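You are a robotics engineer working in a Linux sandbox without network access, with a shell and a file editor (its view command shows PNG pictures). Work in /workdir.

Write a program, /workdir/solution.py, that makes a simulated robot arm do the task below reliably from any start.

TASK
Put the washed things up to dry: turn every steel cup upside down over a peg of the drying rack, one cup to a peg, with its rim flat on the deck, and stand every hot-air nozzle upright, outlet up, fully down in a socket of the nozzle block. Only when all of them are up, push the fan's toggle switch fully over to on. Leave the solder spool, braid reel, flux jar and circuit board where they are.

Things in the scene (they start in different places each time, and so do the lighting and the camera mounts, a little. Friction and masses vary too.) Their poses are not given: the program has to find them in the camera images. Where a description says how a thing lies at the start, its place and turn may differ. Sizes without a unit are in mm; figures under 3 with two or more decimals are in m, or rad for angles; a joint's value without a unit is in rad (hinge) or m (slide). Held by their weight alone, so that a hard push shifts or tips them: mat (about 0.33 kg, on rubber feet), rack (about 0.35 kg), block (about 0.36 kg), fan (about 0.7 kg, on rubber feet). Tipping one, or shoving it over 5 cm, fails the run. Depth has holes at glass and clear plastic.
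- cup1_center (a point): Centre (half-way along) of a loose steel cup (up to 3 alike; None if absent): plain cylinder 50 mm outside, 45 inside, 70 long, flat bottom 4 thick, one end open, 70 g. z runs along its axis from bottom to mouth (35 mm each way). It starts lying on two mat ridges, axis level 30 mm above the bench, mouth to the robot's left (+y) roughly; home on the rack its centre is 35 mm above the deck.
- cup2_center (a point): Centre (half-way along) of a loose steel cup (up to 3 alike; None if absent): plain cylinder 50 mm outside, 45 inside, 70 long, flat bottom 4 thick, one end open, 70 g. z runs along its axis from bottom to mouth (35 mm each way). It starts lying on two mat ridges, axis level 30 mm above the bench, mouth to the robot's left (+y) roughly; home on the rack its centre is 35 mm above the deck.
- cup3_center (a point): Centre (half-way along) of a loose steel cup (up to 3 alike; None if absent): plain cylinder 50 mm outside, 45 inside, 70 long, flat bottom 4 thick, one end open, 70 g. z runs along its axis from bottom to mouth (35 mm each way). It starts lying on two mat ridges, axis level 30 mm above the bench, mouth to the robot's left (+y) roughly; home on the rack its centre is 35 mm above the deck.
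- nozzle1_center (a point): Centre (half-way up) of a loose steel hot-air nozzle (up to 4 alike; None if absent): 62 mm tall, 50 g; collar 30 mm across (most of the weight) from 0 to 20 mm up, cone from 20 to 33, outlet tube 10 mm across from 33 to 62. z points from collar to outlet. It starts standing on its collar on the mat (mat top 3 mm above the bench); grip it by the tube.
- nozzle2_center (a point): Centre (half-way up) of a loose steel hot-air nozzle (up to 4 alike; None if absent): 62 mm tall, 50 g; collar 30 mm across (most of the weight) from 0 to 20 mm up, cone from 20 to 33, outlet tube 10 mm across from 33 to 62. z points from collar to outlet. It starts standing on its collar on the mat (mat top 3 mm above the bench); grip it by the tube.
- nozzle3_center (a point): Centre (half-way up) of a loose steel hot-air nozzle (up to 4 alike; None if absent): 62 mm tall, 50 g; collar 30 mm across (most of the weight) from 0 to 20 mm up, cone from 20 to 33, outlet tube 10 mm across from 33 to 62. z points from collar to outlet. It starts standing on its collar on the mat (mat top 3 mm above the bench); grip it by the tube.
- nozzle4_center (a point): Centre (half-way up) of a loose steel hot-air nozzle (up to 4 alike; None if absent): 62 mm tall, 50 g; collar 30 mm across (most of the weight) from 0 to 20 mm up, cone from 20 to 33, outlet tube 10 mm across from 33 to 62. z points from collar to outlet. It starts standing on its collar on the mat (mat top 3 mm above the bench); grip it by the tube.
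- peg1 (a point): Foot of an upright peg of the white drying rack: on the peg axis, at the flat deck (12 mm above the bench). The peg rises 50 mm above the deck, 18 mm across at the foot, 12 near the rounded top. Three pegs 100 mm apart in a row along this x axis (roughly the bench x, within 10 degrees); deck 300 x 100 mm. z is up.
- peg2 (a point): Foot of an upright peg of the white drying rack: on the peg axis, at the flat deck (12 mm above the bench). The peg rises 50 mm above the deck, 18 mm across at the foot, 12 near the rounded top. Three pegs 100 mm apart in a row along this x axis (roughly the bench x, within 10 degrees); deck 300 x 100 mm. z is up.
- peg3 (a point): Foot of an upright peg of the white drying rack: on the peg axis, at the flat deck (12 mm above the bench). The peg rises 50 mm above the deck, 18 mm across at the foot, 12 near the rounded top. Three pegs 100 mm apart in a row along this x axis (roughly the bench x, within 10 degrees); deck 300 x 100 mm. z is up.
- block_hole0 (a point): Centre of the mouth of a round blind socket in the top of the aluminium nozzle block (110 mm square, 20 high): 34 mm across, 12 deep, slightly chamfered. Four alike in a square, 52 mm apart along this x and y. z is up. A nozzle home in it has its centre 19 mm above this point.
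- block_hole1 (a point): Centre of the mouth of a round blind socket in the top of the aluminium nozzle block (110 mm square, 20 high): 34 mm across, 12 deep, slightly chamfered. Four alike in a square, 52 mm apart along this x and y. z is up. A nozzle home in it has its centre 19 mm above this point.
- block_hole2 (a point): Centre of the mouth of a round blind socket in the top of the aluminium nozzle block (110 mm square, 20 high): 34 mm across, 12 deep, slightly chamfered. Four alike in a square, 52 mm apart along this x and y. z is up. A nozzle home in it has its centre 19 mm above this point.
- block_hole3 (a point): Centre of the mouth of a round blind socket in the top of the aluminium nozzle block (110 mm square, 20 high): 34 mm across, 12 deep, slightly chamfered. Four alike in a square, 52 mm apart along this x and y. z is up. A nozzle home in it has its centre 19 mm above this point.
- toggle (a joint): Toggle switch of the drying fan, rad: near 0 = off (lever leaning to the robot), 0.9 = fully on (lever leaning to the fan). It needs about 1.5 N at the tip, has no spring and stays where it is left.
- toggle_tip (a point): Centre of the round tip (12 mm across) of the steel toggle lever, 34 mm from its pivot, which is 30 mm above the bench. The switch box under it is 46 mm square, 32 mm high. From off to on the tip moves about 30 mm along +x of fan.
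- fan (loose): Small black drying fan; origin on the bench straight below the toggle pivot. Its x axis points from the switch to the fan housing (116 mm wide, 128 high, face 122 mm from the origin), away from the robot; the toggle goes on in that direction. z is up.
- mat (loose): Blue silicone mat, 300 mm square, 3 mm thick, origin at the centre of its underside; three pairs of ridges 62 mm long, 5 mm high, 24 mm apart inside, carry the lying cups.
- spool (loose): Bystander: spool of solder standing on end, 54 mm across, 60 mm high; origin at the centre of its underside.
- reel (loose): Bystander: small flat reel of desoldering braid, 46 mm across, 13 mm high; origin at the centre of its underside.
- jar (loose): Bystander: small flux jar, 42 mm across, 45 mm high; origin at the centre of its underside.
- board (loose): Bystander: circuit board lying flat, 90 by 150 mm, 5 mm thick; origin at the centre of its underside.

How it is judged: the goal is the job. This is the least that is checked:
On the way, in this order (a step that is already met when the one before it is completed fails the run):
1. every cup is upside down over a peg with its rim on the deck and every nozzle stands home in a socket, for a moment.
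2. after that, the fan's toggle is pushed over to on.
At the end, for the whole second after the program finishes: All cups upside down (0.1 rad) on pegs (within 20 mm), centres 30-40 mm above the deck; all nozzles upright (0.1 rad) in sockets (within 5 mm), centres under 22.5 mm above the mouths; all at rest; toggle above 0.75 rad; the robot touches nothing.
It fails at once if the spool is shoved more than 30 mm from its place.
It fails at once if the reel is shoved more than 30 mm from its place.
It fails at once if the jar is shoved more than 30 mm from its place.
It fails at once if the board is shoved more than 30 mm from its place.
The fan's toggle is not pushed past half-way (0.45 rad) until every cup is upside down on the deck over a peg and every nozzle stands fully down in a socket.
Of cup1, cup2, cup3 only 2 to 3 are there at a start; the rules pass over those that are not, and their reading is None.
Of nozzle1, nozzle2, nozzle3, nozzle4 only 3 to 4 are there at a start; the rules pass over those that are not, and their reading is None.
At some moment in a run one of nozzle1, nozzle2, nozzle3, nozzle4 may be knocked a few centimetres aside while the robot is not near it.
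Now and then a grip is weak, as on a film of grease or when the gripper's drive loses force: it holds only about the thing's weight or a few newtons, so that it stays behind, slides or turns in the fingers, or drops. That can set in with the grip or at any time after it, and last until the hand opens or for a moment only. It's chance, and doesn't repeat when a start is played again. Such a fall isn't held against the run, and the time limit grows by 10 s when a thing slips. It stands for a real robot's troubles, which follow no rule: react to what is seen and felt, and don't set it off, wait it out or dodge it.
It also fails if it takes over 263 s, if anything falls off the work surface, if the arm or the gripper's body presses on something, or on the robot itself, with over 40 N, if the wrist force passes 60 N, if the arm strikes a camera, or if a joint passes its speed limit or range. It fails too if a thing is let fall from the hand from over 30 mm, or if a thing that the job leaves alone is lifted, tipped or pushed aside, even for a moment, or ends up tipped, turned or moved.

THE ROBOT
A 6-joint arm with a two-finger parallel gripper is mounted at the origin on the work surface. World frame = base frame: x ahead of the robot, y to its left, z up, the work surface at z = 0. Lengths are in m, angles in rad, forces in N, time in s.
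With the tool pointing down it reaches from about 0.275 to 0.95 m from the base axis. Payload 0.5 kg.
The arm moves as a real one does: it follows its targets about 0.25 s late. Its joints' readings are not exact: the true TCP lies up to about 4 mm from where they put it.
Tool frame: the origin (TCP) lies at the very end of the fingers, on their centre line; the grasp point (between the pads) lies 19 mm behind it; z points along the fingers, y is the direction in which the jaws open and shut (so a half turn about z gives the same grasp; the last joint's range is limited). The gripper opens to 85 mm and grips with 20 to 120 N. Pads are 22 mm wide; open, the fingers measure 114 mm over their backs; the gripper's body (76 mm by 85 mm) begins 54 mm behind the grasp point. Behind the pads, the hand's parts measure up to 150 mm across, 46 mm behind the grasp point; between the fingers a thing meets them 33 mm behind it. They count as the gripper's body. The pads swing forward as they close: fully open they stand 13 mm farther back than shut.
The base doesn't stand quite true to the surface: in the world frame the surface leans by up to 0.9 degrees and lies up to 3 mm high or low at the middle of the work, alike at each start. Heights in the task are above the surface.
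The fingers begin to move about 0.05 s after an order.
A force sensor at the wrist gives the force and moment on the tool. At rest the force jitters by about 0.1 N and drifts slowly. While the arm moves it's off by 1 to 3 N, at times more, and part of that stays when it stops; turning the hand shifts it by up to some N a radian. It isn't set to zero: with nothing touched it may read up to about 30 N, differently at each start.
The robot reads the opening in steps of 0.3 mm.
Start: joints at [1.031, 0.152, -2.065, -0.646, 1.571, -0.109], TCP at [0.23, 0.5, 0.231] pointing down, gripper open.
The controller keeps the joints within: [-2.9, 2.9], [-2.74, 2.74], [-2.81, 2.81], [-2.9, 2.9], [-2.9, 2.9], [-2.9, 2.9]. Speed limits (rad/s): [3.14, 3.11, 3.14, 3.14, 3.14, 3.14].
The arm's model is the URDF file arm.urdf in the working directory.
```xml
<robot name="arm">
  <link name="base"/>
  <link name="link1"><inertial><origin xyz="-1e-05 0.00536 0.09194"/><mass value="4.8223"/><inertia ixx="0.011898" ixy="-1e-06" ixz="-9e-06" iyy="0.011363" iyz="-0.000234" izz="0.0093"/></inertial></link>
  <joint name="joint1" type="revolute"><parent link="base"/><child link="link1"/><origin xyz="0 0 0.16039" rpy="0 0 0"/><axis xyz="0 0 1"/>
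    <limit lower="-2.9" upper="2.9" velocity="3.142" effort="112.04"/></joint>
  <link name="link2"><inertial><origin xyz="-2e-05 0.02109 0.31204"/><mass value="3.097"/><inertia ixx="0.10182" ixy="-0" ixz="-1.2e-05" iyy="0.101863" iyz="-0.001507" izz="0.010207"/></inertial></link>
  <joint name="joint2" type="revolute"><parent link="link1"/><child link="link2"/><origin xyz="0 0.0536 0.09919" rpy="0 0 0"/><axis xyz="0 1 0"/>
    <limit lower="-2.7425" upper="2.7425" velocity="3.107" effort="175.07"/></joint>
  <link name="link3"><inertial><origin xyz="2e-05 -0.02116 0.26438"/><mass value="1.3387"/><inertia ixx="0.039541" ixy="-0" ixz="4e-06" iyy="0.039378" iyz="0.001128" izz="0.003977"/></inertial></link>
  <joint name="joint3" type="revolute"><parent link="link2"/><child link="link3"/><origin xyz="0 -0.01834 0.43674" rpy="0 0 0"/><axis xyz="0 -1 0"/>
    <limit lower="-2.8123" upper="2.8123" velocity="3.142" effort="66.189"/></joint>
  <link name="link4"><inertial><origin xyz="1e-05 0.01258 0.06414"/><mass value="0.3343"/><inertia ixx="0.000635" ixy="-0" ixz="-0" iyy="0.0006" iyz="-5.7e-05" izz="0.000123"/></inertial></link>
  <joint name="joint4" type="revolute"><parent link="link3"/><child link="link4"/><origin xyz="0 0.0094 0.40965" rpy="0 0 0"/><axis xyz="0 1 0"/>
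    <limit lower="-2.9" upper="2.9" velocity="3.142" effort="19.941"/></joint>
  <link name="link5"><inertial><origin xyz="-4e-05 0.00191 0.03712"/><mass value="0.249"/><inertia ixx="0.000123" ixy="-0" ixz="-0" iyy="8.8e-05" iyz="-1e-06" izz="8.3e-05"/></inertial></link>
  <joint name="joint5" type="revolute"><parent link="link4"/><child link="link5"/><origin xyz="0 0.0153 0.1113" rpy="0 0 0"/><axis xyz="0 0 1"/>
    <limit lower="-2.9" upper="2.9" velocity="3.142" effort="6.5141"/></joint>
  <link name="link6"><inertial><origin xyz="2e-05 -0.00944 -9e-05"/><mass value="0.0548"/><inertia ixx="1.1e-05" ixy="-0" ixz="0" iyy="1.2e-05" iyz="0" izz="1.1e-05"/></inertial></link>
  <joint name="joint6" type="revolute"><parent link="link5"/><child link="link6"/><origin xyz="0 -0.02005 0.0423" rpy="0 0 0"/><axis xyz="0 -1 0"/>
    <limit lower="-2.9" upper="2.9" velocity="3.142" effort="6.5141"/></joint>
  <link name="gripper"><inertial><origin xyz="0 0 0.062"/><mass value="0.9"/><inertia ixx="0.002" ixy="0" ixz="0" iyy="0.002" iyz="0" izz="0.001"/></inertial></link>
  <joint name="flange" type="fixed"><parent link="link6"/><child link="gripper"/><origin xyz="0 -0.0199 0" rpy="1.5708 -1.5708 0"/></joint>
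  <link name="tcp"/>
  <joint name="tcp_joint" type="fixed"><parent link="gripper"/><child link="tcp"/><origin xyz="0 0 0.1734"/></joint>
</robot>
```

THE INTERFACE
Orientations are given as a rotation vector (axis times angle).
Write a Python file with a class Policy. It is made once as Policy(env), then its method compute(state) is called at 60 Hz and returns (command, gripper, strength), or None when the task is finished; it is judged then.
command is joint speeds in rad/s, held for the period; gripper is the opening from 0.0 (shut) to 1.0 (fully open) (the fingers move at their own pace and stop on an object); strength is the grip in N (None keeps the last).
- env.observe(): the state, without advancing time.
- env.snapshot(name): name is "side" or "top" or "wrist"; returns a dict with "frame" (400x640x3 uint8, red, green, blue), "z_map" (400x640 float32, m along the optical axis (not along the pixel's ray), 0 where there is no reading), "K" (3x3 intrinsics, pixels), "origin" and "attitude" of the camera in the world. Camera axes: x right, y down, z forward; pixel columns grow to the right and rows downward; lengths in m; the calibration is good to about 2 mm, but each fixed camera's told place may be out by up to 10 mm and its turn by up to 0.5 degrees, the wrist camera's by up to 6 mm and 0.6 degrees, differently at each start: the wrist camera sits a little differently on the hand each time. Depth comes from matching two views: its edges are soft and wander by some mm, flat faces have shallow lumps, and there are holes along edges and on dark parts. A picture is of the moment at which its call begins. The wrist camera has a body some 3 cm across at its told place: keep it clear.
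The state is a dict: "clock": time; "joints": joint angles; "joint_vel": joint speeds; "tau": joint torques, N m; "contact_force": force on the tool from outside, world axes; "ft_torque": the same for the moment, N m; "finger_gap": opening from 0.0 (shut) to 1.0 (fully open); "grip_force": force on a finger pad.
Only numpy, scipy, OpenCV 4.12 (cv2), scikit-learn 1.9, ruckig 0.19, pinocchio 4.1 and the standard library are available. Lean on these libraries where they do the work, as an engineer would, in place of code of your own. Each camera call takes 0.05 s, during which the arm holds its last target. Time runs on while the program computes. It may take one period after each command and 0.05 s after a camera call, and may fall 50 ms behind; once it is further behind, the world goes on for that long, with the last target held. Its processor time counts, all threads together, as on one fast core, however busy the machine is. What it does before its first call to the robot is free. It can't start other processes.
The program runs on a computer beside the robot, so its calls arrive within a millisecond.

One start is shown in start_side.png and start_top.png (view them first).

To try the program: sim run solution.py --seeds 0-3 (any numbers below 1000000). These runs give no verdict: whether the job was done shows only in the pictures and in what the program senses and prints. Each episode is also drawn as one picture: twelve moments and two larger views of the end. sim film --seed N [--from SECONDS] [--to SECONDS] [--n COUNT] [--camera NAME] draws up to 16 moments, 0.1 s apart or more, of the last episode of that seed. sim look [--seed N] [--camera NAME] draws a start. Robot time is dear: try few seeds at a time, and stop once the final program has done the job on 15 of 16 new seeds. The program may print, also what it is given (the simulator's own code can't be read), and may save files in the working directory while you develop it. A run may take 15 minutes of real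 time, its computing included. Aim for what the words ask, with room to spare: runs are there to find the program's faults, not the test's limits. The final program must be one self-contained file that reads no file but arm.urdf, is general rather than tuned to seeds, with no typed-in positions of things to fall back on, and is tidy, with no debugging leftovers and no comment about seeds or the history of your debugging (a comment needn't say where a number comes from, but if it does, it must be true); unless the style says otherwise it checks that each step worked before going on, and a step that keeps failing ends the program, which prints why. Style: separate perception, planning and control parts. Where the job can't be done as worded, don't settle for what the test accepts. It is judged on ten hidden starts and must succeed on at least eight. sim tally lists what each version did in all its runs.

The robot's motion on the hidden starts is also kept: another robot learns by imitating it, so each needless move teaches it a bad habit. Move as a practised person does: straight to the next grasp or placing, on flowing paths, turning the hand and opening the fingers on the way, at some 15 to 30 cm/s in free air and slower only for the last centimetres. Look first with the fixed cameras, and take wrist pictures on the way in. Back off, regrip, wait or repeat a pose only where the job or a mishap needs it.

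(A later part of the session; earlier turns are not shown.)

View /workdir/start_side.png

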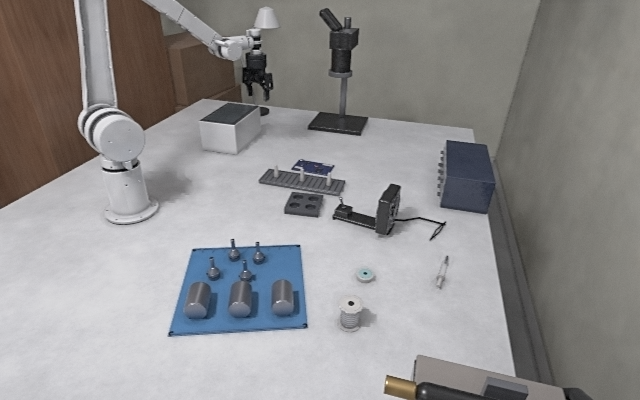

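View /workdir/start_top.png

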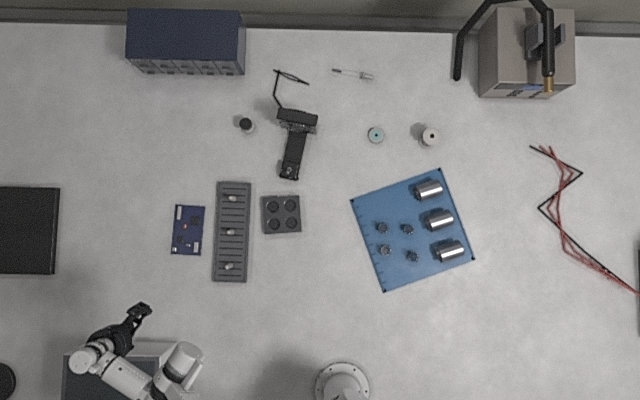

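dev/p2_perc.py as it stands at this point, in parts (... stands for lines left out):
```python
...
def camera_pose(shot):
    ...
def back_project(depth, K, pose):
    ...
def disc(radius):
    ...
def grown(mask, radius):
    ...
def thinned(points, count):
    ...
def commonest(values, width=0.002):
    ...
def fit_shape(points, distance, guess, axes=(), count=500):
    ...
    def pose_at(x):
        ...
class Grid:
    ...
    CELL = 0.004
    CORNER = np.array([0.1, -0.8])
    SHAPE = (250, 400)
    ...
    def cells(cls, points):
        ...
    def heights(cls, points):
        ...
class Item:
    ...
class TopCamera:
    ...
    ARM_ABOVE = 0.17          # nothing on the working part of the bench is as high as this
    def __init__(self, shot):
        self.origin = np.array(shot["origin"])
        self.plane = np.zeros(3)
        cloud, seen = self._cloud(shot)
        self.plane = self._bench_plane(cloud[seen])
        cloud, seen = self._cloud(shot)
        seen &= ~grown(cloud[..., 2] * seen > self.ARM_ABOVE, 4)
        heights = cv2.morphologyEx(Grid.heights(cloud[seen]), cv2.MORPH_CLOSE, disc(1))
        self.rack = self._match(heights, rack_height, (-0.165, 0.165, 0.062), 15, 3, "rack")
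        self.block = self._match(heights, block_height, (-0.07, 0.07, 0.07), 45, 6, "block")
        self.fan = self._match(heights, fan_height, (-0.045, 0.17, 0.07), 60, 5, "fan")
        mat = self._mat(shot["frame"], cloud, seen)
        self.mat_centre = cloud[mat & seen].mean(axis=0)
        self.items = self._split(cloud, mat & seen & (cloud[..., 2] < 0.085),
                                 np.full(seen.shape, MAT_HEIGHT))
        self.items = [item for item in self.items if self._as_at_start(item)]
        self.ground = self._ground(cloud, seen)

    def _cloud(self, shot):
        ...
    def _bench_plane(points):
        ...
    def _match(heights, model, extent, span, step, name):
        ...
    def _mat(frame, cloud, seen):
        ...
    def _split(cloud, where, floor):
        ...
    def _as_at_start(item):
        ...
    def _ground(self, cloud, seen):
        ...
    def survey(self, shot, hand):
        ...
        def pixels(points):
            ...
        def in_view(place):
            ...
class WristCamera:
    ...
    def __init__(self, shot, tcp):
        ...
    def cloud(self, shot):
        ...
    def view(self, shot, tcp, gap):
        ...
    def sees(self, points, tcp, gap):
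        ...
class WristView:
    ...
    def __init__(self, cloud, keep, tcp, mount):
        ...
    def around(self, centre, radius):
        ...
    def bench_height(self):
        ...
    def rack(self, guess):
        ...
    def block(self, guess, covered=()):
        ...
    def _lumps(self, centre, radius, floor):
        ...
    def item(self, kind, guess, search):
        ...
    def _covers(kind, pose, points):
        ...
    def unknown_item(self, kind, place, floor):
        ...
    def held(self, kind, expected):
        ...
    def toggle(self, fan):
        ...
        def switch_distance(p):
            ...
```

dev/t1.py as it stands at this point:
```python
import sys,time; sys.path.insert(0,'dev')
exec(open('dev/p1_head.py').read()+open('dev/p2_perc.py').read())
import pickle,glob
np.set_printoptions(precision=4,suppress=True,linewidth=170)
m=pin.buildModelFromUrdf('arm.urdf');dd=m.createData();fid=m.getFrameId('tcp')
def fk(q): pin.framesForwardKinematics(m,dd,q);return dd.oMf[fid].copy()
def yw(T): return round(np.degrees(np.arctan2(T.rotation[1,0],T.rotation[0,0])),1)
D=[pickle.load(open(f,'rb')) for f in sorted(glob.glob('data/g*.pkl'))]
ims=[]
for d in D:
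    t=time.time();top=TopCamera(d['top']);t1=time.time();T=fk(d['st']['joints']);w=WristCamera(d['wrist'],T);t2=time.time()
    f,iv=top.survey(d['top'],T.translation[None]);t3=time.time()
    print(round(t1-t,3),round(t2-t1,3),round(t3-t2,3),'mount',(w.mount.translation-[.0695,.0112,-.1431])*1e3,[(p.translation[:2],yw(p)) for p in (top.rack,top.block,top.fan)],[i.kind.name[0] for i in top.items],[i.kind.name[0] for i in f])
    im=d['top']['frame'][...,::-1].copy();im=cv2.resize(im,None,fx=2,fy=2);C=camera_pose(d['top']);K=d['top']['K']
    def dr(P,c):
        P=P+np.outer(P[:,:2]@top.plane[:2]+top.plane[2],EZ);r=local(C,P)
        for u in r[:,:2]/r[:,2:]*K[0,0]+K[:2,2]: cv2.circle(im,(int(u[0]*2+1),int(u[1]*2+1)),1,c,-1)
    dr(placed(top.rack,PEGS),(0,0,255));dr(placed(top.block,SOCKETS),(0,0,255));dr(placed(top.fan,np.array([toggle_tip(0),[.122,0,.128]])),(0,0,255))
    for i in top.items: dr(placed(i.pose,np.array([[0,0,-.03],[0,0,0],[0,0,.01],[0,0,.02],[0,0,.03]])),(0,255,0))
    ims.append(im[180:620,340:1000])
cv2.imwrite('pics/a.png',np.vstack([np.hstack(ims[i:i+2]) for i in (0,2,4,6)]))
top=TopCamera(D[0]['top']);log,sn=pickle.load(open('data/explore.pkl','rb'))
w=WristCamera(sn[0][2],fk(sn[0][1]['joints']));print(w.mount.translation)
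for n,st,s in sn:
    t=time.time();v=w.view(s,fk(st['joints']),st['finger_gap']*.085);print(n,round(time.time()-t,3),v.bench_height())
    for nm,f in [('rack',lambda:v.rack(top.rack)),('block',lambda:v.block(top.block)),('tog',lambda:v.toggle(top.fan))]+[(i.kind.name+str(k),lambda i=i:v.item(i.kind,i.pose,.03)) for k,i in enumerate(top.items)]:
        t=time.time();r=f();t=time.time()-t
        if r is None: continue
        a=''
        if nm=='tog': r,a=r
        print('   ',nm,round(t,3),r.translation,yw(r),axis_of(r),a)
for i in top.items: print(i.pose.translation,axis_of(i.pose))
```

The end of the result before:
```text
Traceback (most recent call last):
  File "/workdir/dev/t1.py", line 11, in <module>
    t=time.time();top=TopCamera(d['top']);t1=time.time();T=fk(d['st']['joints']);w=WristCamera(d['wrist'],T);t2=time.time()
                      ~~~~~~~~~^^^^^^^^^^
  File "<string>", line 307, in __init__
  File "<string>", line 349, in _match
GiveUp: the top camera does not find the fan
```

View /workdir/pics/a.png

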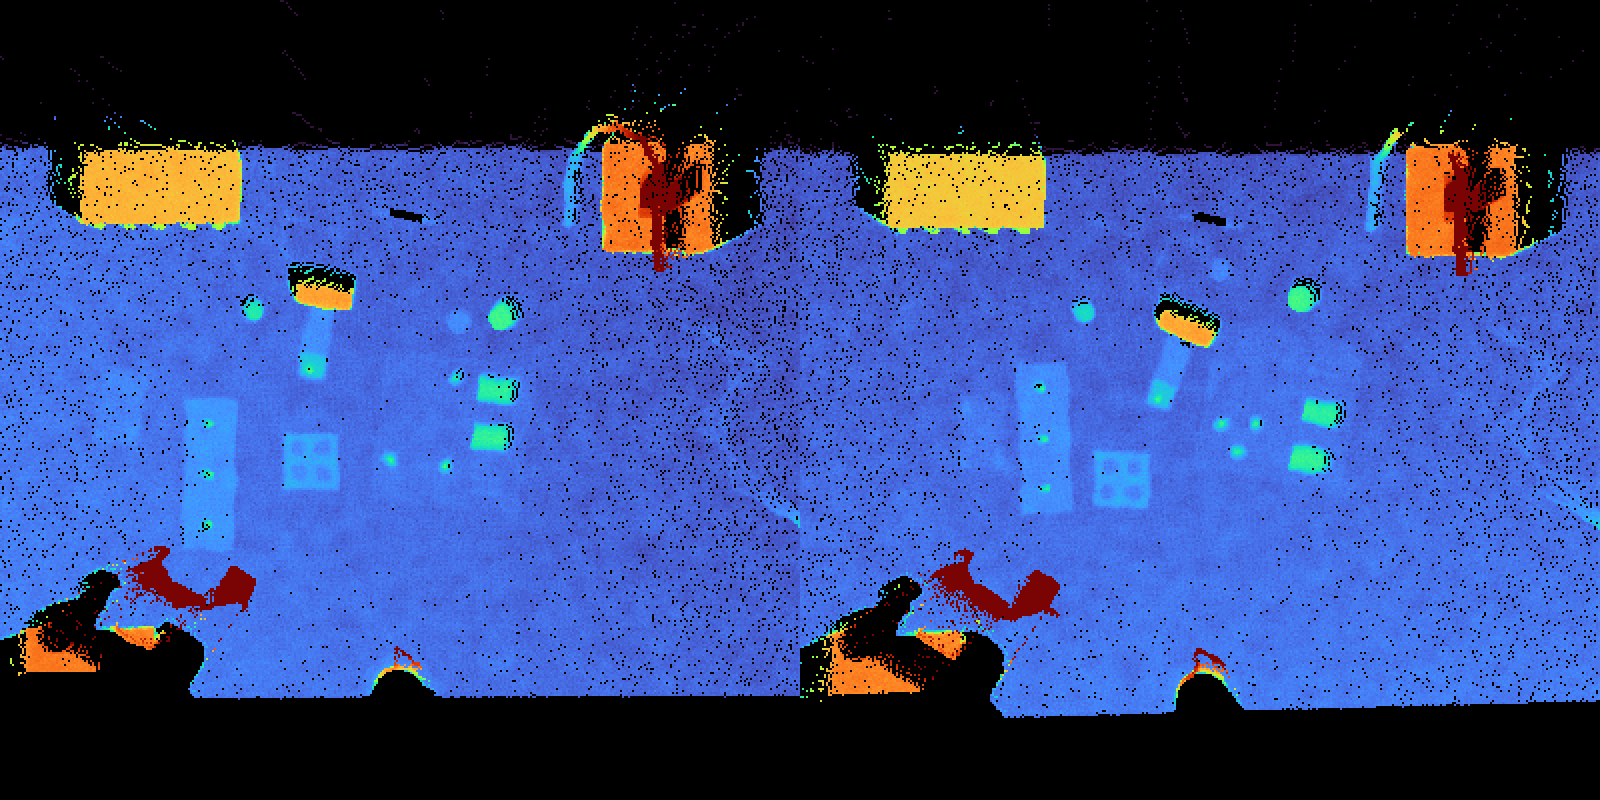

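```bash
cd /workdir; sed -i 's/(-0.045, 0.17, 0.07), 60/(-0.045, 0.15, 0.05), 60/' dev/p2_perc.py; sed "s/^exec(\(.*\))$/exec((\1).replace('        if best[0] > 0.45','        print(name,best[0],end=\" \")\\\\n        if best[0] > 0.45'))/" dev/t1.py > dev/t1b.py; python dev/t1b.py
```

View /workdir/pics/a.png

```text
rack 0.14154452085494995 block 0.13222166895866394 fan 0.06020953878760338 1.147 0.076 0.068 mount [ 4.4707 -0.9782  7.6608] [(array([0.452, 0.38 ]), np.float64(0.0)), (array([0.476, 0.18 ]), np.float64(3.0)), (array([0.664, 0.176]), np.float64(-10.0))] ['c', 'c', 'n', 'n', 'n'] ['c', 'c', 'n', 'n', 'n', 'n', 'n', 'n']
rack 0.14033596217632294 block 0.1180730015039444 fan 0.0464600995182991 1.052 0.038 0.051 mount [-0.3128 -0.7065  3.5127] [(array([0.524, 0.312]), np.float64(3.0)), (array([0.44 , 0.156]), np.float64(-3.0)), (array([0.608, 0.08 ]), np.float64(-20.0))] ['c', 'c', 'n', 'n', 'n', 'n'] ['c', 'c', 'n', 'n', 'n', 'n']
rack 0.1763041615486145 block 0.13164085149765015 fan 0.0584576390683651 0.971 0.055 0.072 mount [-0.0078 -2.13    8.273 ] [(array([0.444, 0.3  ]), np.float64(6.0)), (array([0.456, 0.148]), np.float64(-9.0)), (array([0.664, 0.192]), np.float64(-30.0))] ['c', 'c', 'c', 'n', 'n', 'n'] ['c', 'c', 'c', 'n', 'n', 'n', 'n', 'n']
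rack 0.14280779659748077 block 0.12206429988145828 fan 0.055881939828395844 1.126 0.052 0.062 mount [ 3.4293 -2.4363  2.7746] [(array([0.448, 0.372]), np.float64(-3.0)), (array([0.504, 0.14 ]), np.float64(-3.0)), (array([0.676, 0.176]), np.float64(-40.0))] ['c', 'c', 'n', 'n', 'n', 'n'] ['c', 'c', 'n', 'n', 'n', 'n', 'n', 'n', 'n']
rack 0.1754021793603897 block 0.14344823360443115 fan 0.048156049102544785 1.18 0.07 0.067 mount [-1.4649 -0.4915  5.9944] [(array([0.46 , 0.292]), np.float64(6.0)), (array([0.516, 0.128]), np.float64(-3.0)), (array([0.632, 0.108]), np.float64(-20.0))] ['c', 'c', 'n', 'n', 'n', 'n', 'n', 'n'] ['c', 'c', 'n', 'n', 'n', 'n', 'n', 'n', 'n', 'n', 'n']
rack 0.14321114122867584 block 0.12798431515693665 fan 0.04865130037069321 1.08 0.036 0.035 mount [-4.1927 -1.8255  5.2651] [(array([0.464, 0.224]), np.float64(-3.0)), (array([0.528, 0.08 ]), np.float64(3.0)), (array([0.656, 0.048]), np.float64(-20.0))] ['c', 'c', 'n', 'n', 'n', 'n', 'n', 'n'] ['c', 'c', 'n', 'n', 'n', 'n', 'n', 'n', 'n', 'n']
rack 0.16190853714942932 block 0.1420922875404358 fan 0.05730273202061653 0.809 0.051 0.069 mount [ 0.2467 -2.3507  5.5335] [(array([0.484, 0.308]), np.float64(0.0)), (array([0.456, 0.172]), np.float64(-3.0)), (array([ 0.62, -0.02]), np.float64(-10.0))] ['c', 'c', 'n', 'n', 'n', 'n'] ['c', 'c', 'n', 'n', 'n', 'n', 'n', 'n', 'n']
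rack 0.18322308361530304 block 0.1347765475511551 fan 0.06363401561975479 1.1 0.067 0.065 mount [0.2746 1.5632 6.9954] [(array([0.524, 0.236]), np.float64(-3.0)), (array([0.536, 0.048]), np.float64(-3.0)), (array([0.668, 0.104]), np.float64(-20.0))] ['c', 'c', 'n', 'n', 'n', 'n', 'n', 'n'] ['c', 'c', 'n', 'n', 'n', 'n', 'n', 'n']
rack 0.14154452085494995 block 0.13222166895866394 fan 0.06020953878760338 [ 0.074   0.0102 -0.136 ]
start 0.018 -0.003781651146709919
    rack 0.05 [ 0.4388  0.3773 -0.0049] -0.9 [ 0.0074 -0.0008  1.    ] 
    block 0.049 [ 0.4669  0.1749 -0.0056] -0.5 [0.0102 0.0002 0.9999] 
block_mov 0.014 -0.006478853989392519
    rack 0.051 [ 0.4368  0.3785 -0.0058] -0.9 [0.0131 0.0005 0.9999] 
    block 0.066 [ 0.4652  0.1758 -0.0065] -0.7 [ 0.0126 -0.0011  0.9999] 
block 0.02 -0.00743865268304944
    rack 0.05 [ 0.4418  0.3667 -0.006 ] 4.9 [ 0.0136 -0.0026  0.9999] 
    block 0.068 [ 0.4642  0.1763 -0.0068] -0.7 [ 0.0138 -0.0013  0.9999] 
    nozzle3 0.044 [0.467  0.018  0.0269] 0.0 [ 0.  0. -1.] 
noz_mov 0.019 -0.0058879125863313675
    block 0.058 [ 0.4641  0.1773 -0.0072] -0.7 [ 0.0128 -0.0014  0.9999] 
    cup0 0.06 [ 0.609  -0.1901  0.0207] -6.9 [ 0.1202  0.9927 -0.0041] 
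    cup1 0.043 [ 0.5144 -0.1789  0.0213] -6.6 [0.1141 0.9934 0.0068] 
    nozzle3 0.05 [0.4665 0.0189 0.0257] 0.0 [ 0.  0. -1.] 
    nozzle4 0.045 [ 0.4573 -0.0916  0.0259] 0.0 [ 0.  0. -1.] 
noz 0.02 -0.006172435590997338
    cup0 0.044 [ 0.6091 -0.1896  0.0205] -6.9 [0.1217 0.9925 0.0142] 
    cup1 0.051 [ 0.5142 -0.1787  0.021 ] -6.5 [0.1114 0.9937 0.0108] 
    nozzle3 0.043 [0.4665 0.0194 0.0258] 0.0 [ 0.  0. -1.] 
    nozzle4 0.044 [ 0.4574 -0.0911  0.0256] 0.0 [ 0.  0. -1.] 
cup_mov 0.018 -0.004125714767724276
    cup0 0.053 [ 0.6088 -0.1856  0.0221] -6.5 [0.115  0.9933 0.014 ] 
    cup1 0.044 [ 0.514  -0.176   0.0227] -6.3 [0.1095 0.9939 0.0098] 
    nozzle2 0.047 [ 0.6344 -0.1071  0.0259] 0.0 [ 0.  0. -1.] 
    nozzle3 0.044 [0.4673 0.0246 0.0278] 0.0 [ 0.  0. -1.] 
    nozzle4 0.05 [ 0.4579 -0.0858  0.027 ] 0.0 [ 0.  0. -1.] 
cup 0.018 -0.0028469261014834046
    cup0 0.049 [ 0.6095 -0.1872  0.0234] -7.1 [0.1244 0.9922 0.0113] 
    cup1 0.045 [ 0.5149 -0.1761  0.0239] -6.7 [0.1161 0.9932 0.0125] 
    nozzle2 0.043 [ 0.6358 -0.1058  0.0275] 0.0 [ 0.  0. -1.] 
    nozzle3 0.039 [0.4692 0.0266 0.0297] 0.0 [ 0.  0. -1.] 
    nozzle4 0.053 [ 0.459  -0.0842  0.0287] 0.0 [ 0.  0. -1.] 
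tog_mov 0.02 -0.008475878275930882
    block 0.057 [ 0.4634  0.178  -0.0065] -0.4 [ 0.009  -0.0034  1.    ] 
    tog 0.036 [ 0.6547  0.1763 -0.0082] -8.0 [0. 0. 1.] 0.10782748299705103
    nozzle2 0.046 [ 0.6333 -0.1117  0.0246] 0.0 [ 0.  0. -1.] 
tog 0.016 -0.008706358261406422
    rack 0.053 [ 0.4474  0.3961 -0.0054] -17.6 [0.0153 0.0022 0.9999] 
    tog 0.041 [ 0.6557  0.1721 -0.0088] -9.9 [0. 0. 1.] 0.10595979592609445
[ 0.6165 -0.1902  0.03  ] [0.1058 0.9944 0.    ]
[ 0.5252 -0.1798  0.03  ] [-0.0913  0.9958  0.    ]
[ 0.643  -0.1108  0.034 ] [ 0.  0. -1.]
[0.4812 0.0208 0.034 ] [ 0.  0. -1.]
[ 0.4675 -0.0898  0.034 ] [ 0.  0. -1.]
```

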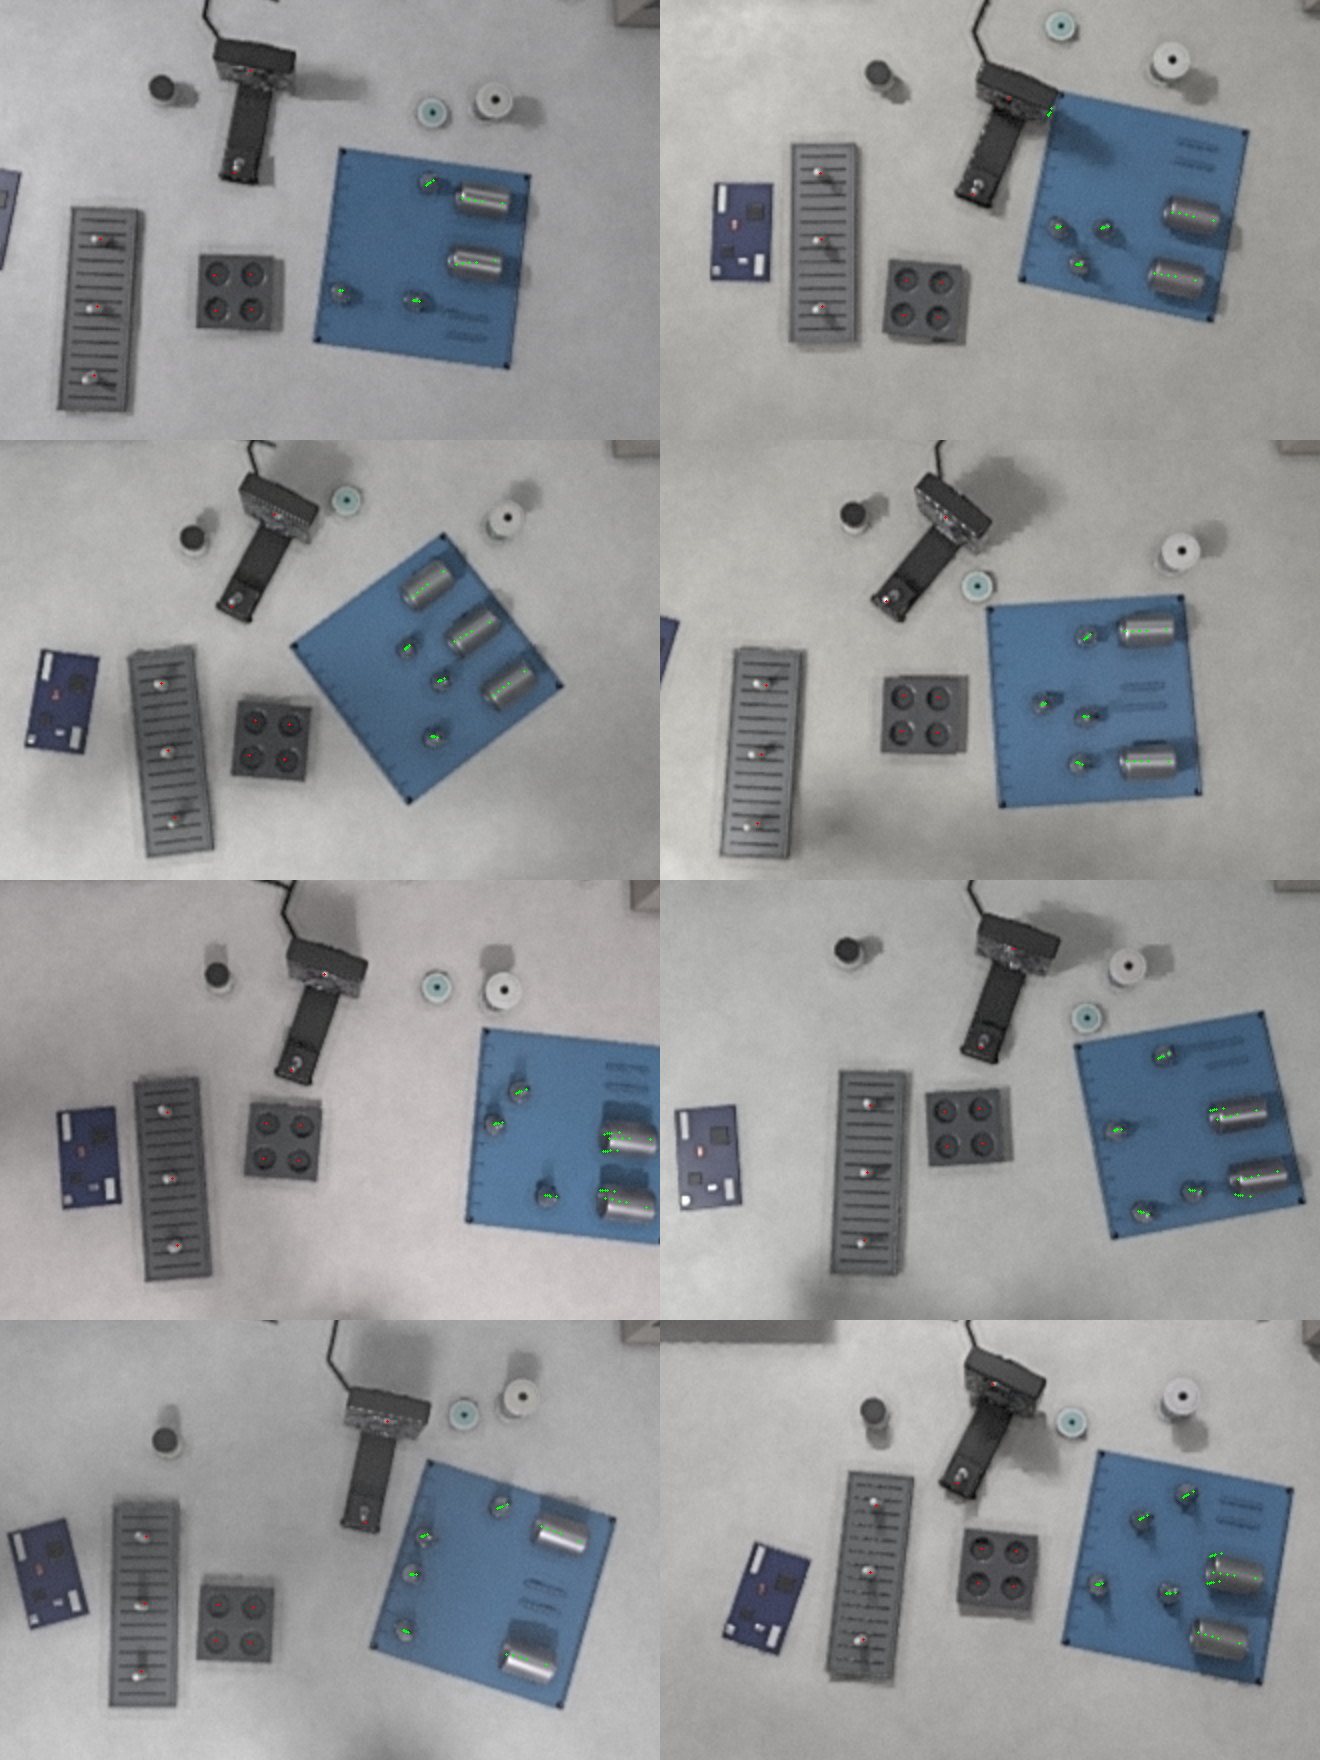

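```bash
cd /workdir; cat > dev/t2.py <<'E'
exec(open('dev/t1.py').read().split('ims=[]')[0])
ims=[]
for d in D:
    T=fk(d['st']['joints']);w=WristCamera(d['wrist'],T);e=T.inverse()*camera_pose(d['wrist']);err=e.translation-w.mount.translation;err[2]=0
    w.mount=shifted(e,-err);c,s=w.cloud(d['wrist']);P=c[s&(d['wrist']['z_map']<.16)]
    k=(abs(abs(P[:,1])-.0425)<.0012)&(abs(P[:,0])<.008)
    k2=(abs(P[:,1])>.0435)&(abs(P[:,1])<.0465)&(abs(P[:,0])<.009)&(P[:,2]>-.06)&(P[:,2]<-.04)
    print(np.percentile(P[k,2],[.5,2,50,98,99.5])*1e3,k2.sum(),commonest(P[k2,2],.001)*1e3)
    im=np.zeros((700,880,3),np.uint8)
    for g in range(-70,71,10): cv2.line(im,(0,650+g*10),(880,650+g*10),(60,60,60))
    for p in P[(P[:,1]>.035)&(P[:,1]<.06)]:
        cv2.circle(im,(int(p[1]*1e4-300),int(650+p[2]*1e4)),0,(255,255,255));cv2.circle(im,(int(600+p[0]*1e4),int(650+p[2]*1e4)),0,(255,255,0) if p[1]<.044 else (0,0,255))
    ims.append(im)
cv2.imwrite('pics/a.png',np.vstack([np.hstack(ims[:2]),np.hstack(ims[2:4])]))
import cProfile
top=TopCamera(D[0]['top']);log,sn=pickle.load(open('data/explore.pkl','rb'));n,st,s=sn[3]
def f():
    for _ in range(10):
        v=w.view(s,fk(st['joints']),.03);v.block(top.block);v.item(NOZZLE,top.items[3].pose,.03)
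t=time.process_time();t0=time.time();f();print(time.process_time()-t,time.time()-t0)
cProfile.run('f()',sort='tottime')
E
python dev/t2.py | head -40; env | grep -i thread
```

View /workdir/pics/a.png

```text
[-53.9659 -50.5464 -38.4359 -17.9786 -16.4275] 202 -50.176847726106644
[-54.8205 -53.9629 -40.1259 -21.5325 -20.2258] 182 -54.23972010612488
[-72.6113 -72.6021 -51.1048 -28.1398 -24.6246] 7 -45.66516727209091
[-54.1082 -53.4748 -40.0985 -21.678  -19.962 ] 217 -53.22851613163948
[-73.6016 -72.4932 -32.2413 -13.9396 -13.0225] 125 -46.81918025016785
[-76.081  -75.3465 -35.4157 -15.932  -14.6736] 126 -48.4132245182991
[-56.5284 -56.0991 -44.4457 -22.8629 -21.6785] 112 -56.09538406133652
[-79.5444 -53.1477 -38.8819 -18.9909 -17.9518] 193 -52.481647580862045
1.2413230699999995 1.2417161464691162
         224294 function calls (223934 primitive calls) in 1.460 seconds

   Ordered by: internal time

   ncalls  tottime  percall  cumtime  percall filename:lineno(function)
       50    0.252    0.005    0.342    0.007 <string>:519(around)
     9900    0.189    0.000    0.189    0.000 {method 'reduce' of 'numpy.ufunc' objects}
       50    0.089    0.002    0.089    0.002 {built-in method numpy._core._multiarray_umath.c_einsum}
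       10    0.060    0.006    0.076    0.008 <string>:514(__init__)
     1600    0.060    0.000    0.229    0.000 <string>:108(box_distance)
     1770    0.054    0.000    0.054    0.000 <string>:79(local)
       10    0.044    0.004    0.684    0.068 <string>:544(block)
     1750    0.041    0.000    0.041    0.000 <string>:252(pose_at)
       20    0.031    0.002    0.031    0.002 {transform}
      940    0.030    0.000    0.062    0.000 <string>:114(outline_distance)
      800    0.029    0.000    0.316    0.000 <string>:175(block_distance)
      280    0.025    0.000    0.048    0.000 _decomp_svd.py:16(svd)
     3080    0.022    0.000    0.022    0.000 {method 'astype' of 'numpy.ndarray' objects}
      800    0.021    0.000    0.028    0.000 _index_tricks_impl.py:344(__getitem__)
     3370    0.020    0.000    0.107    0.000 <string>:54(norm)
       10    0.019    0.002    0.206    0.021 <string>:491(view)
       10    0.017    0.002    0.084    0.008 <string>:483(cloud)
       80    0.016    0.000    0.565    0.007 trf.py:415(trf_no_bounds)
       10    0.015    0.002    0.015    0.002 {split}
      360    0.015    0.000    0.398    0.001 _numdiff.py:663(_dense_difference)
       10    0.014    0.001    0.050    0.005 <string>:215(back_project)
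      360    0.013    0.000    0.455    0.001 _numdiff.py:278(approx_derivative)
     2130    0.010    0.000    0.017    0.000 _linalg.py:2623(norm)
       60    0.009    0.000    0.017    0.000 <string>:230(thinned)
       10    0.009    0.001    0.009    0.001 {merge}
     4160    0.009    0.000    0.083    0.000 fromnumeric.py:69(_wrapreduction)
Traceback (most recent call last):
  File "/workdir/dev/t2.py", line 21, in <module>
    cProfile.run('f()',sort='tottime')
    ~~~~~~~~~~~~^^^^^^^^^^^^^^^^^^^^^^
BrokenPipeError: [Errno 32] Broken pipe
```

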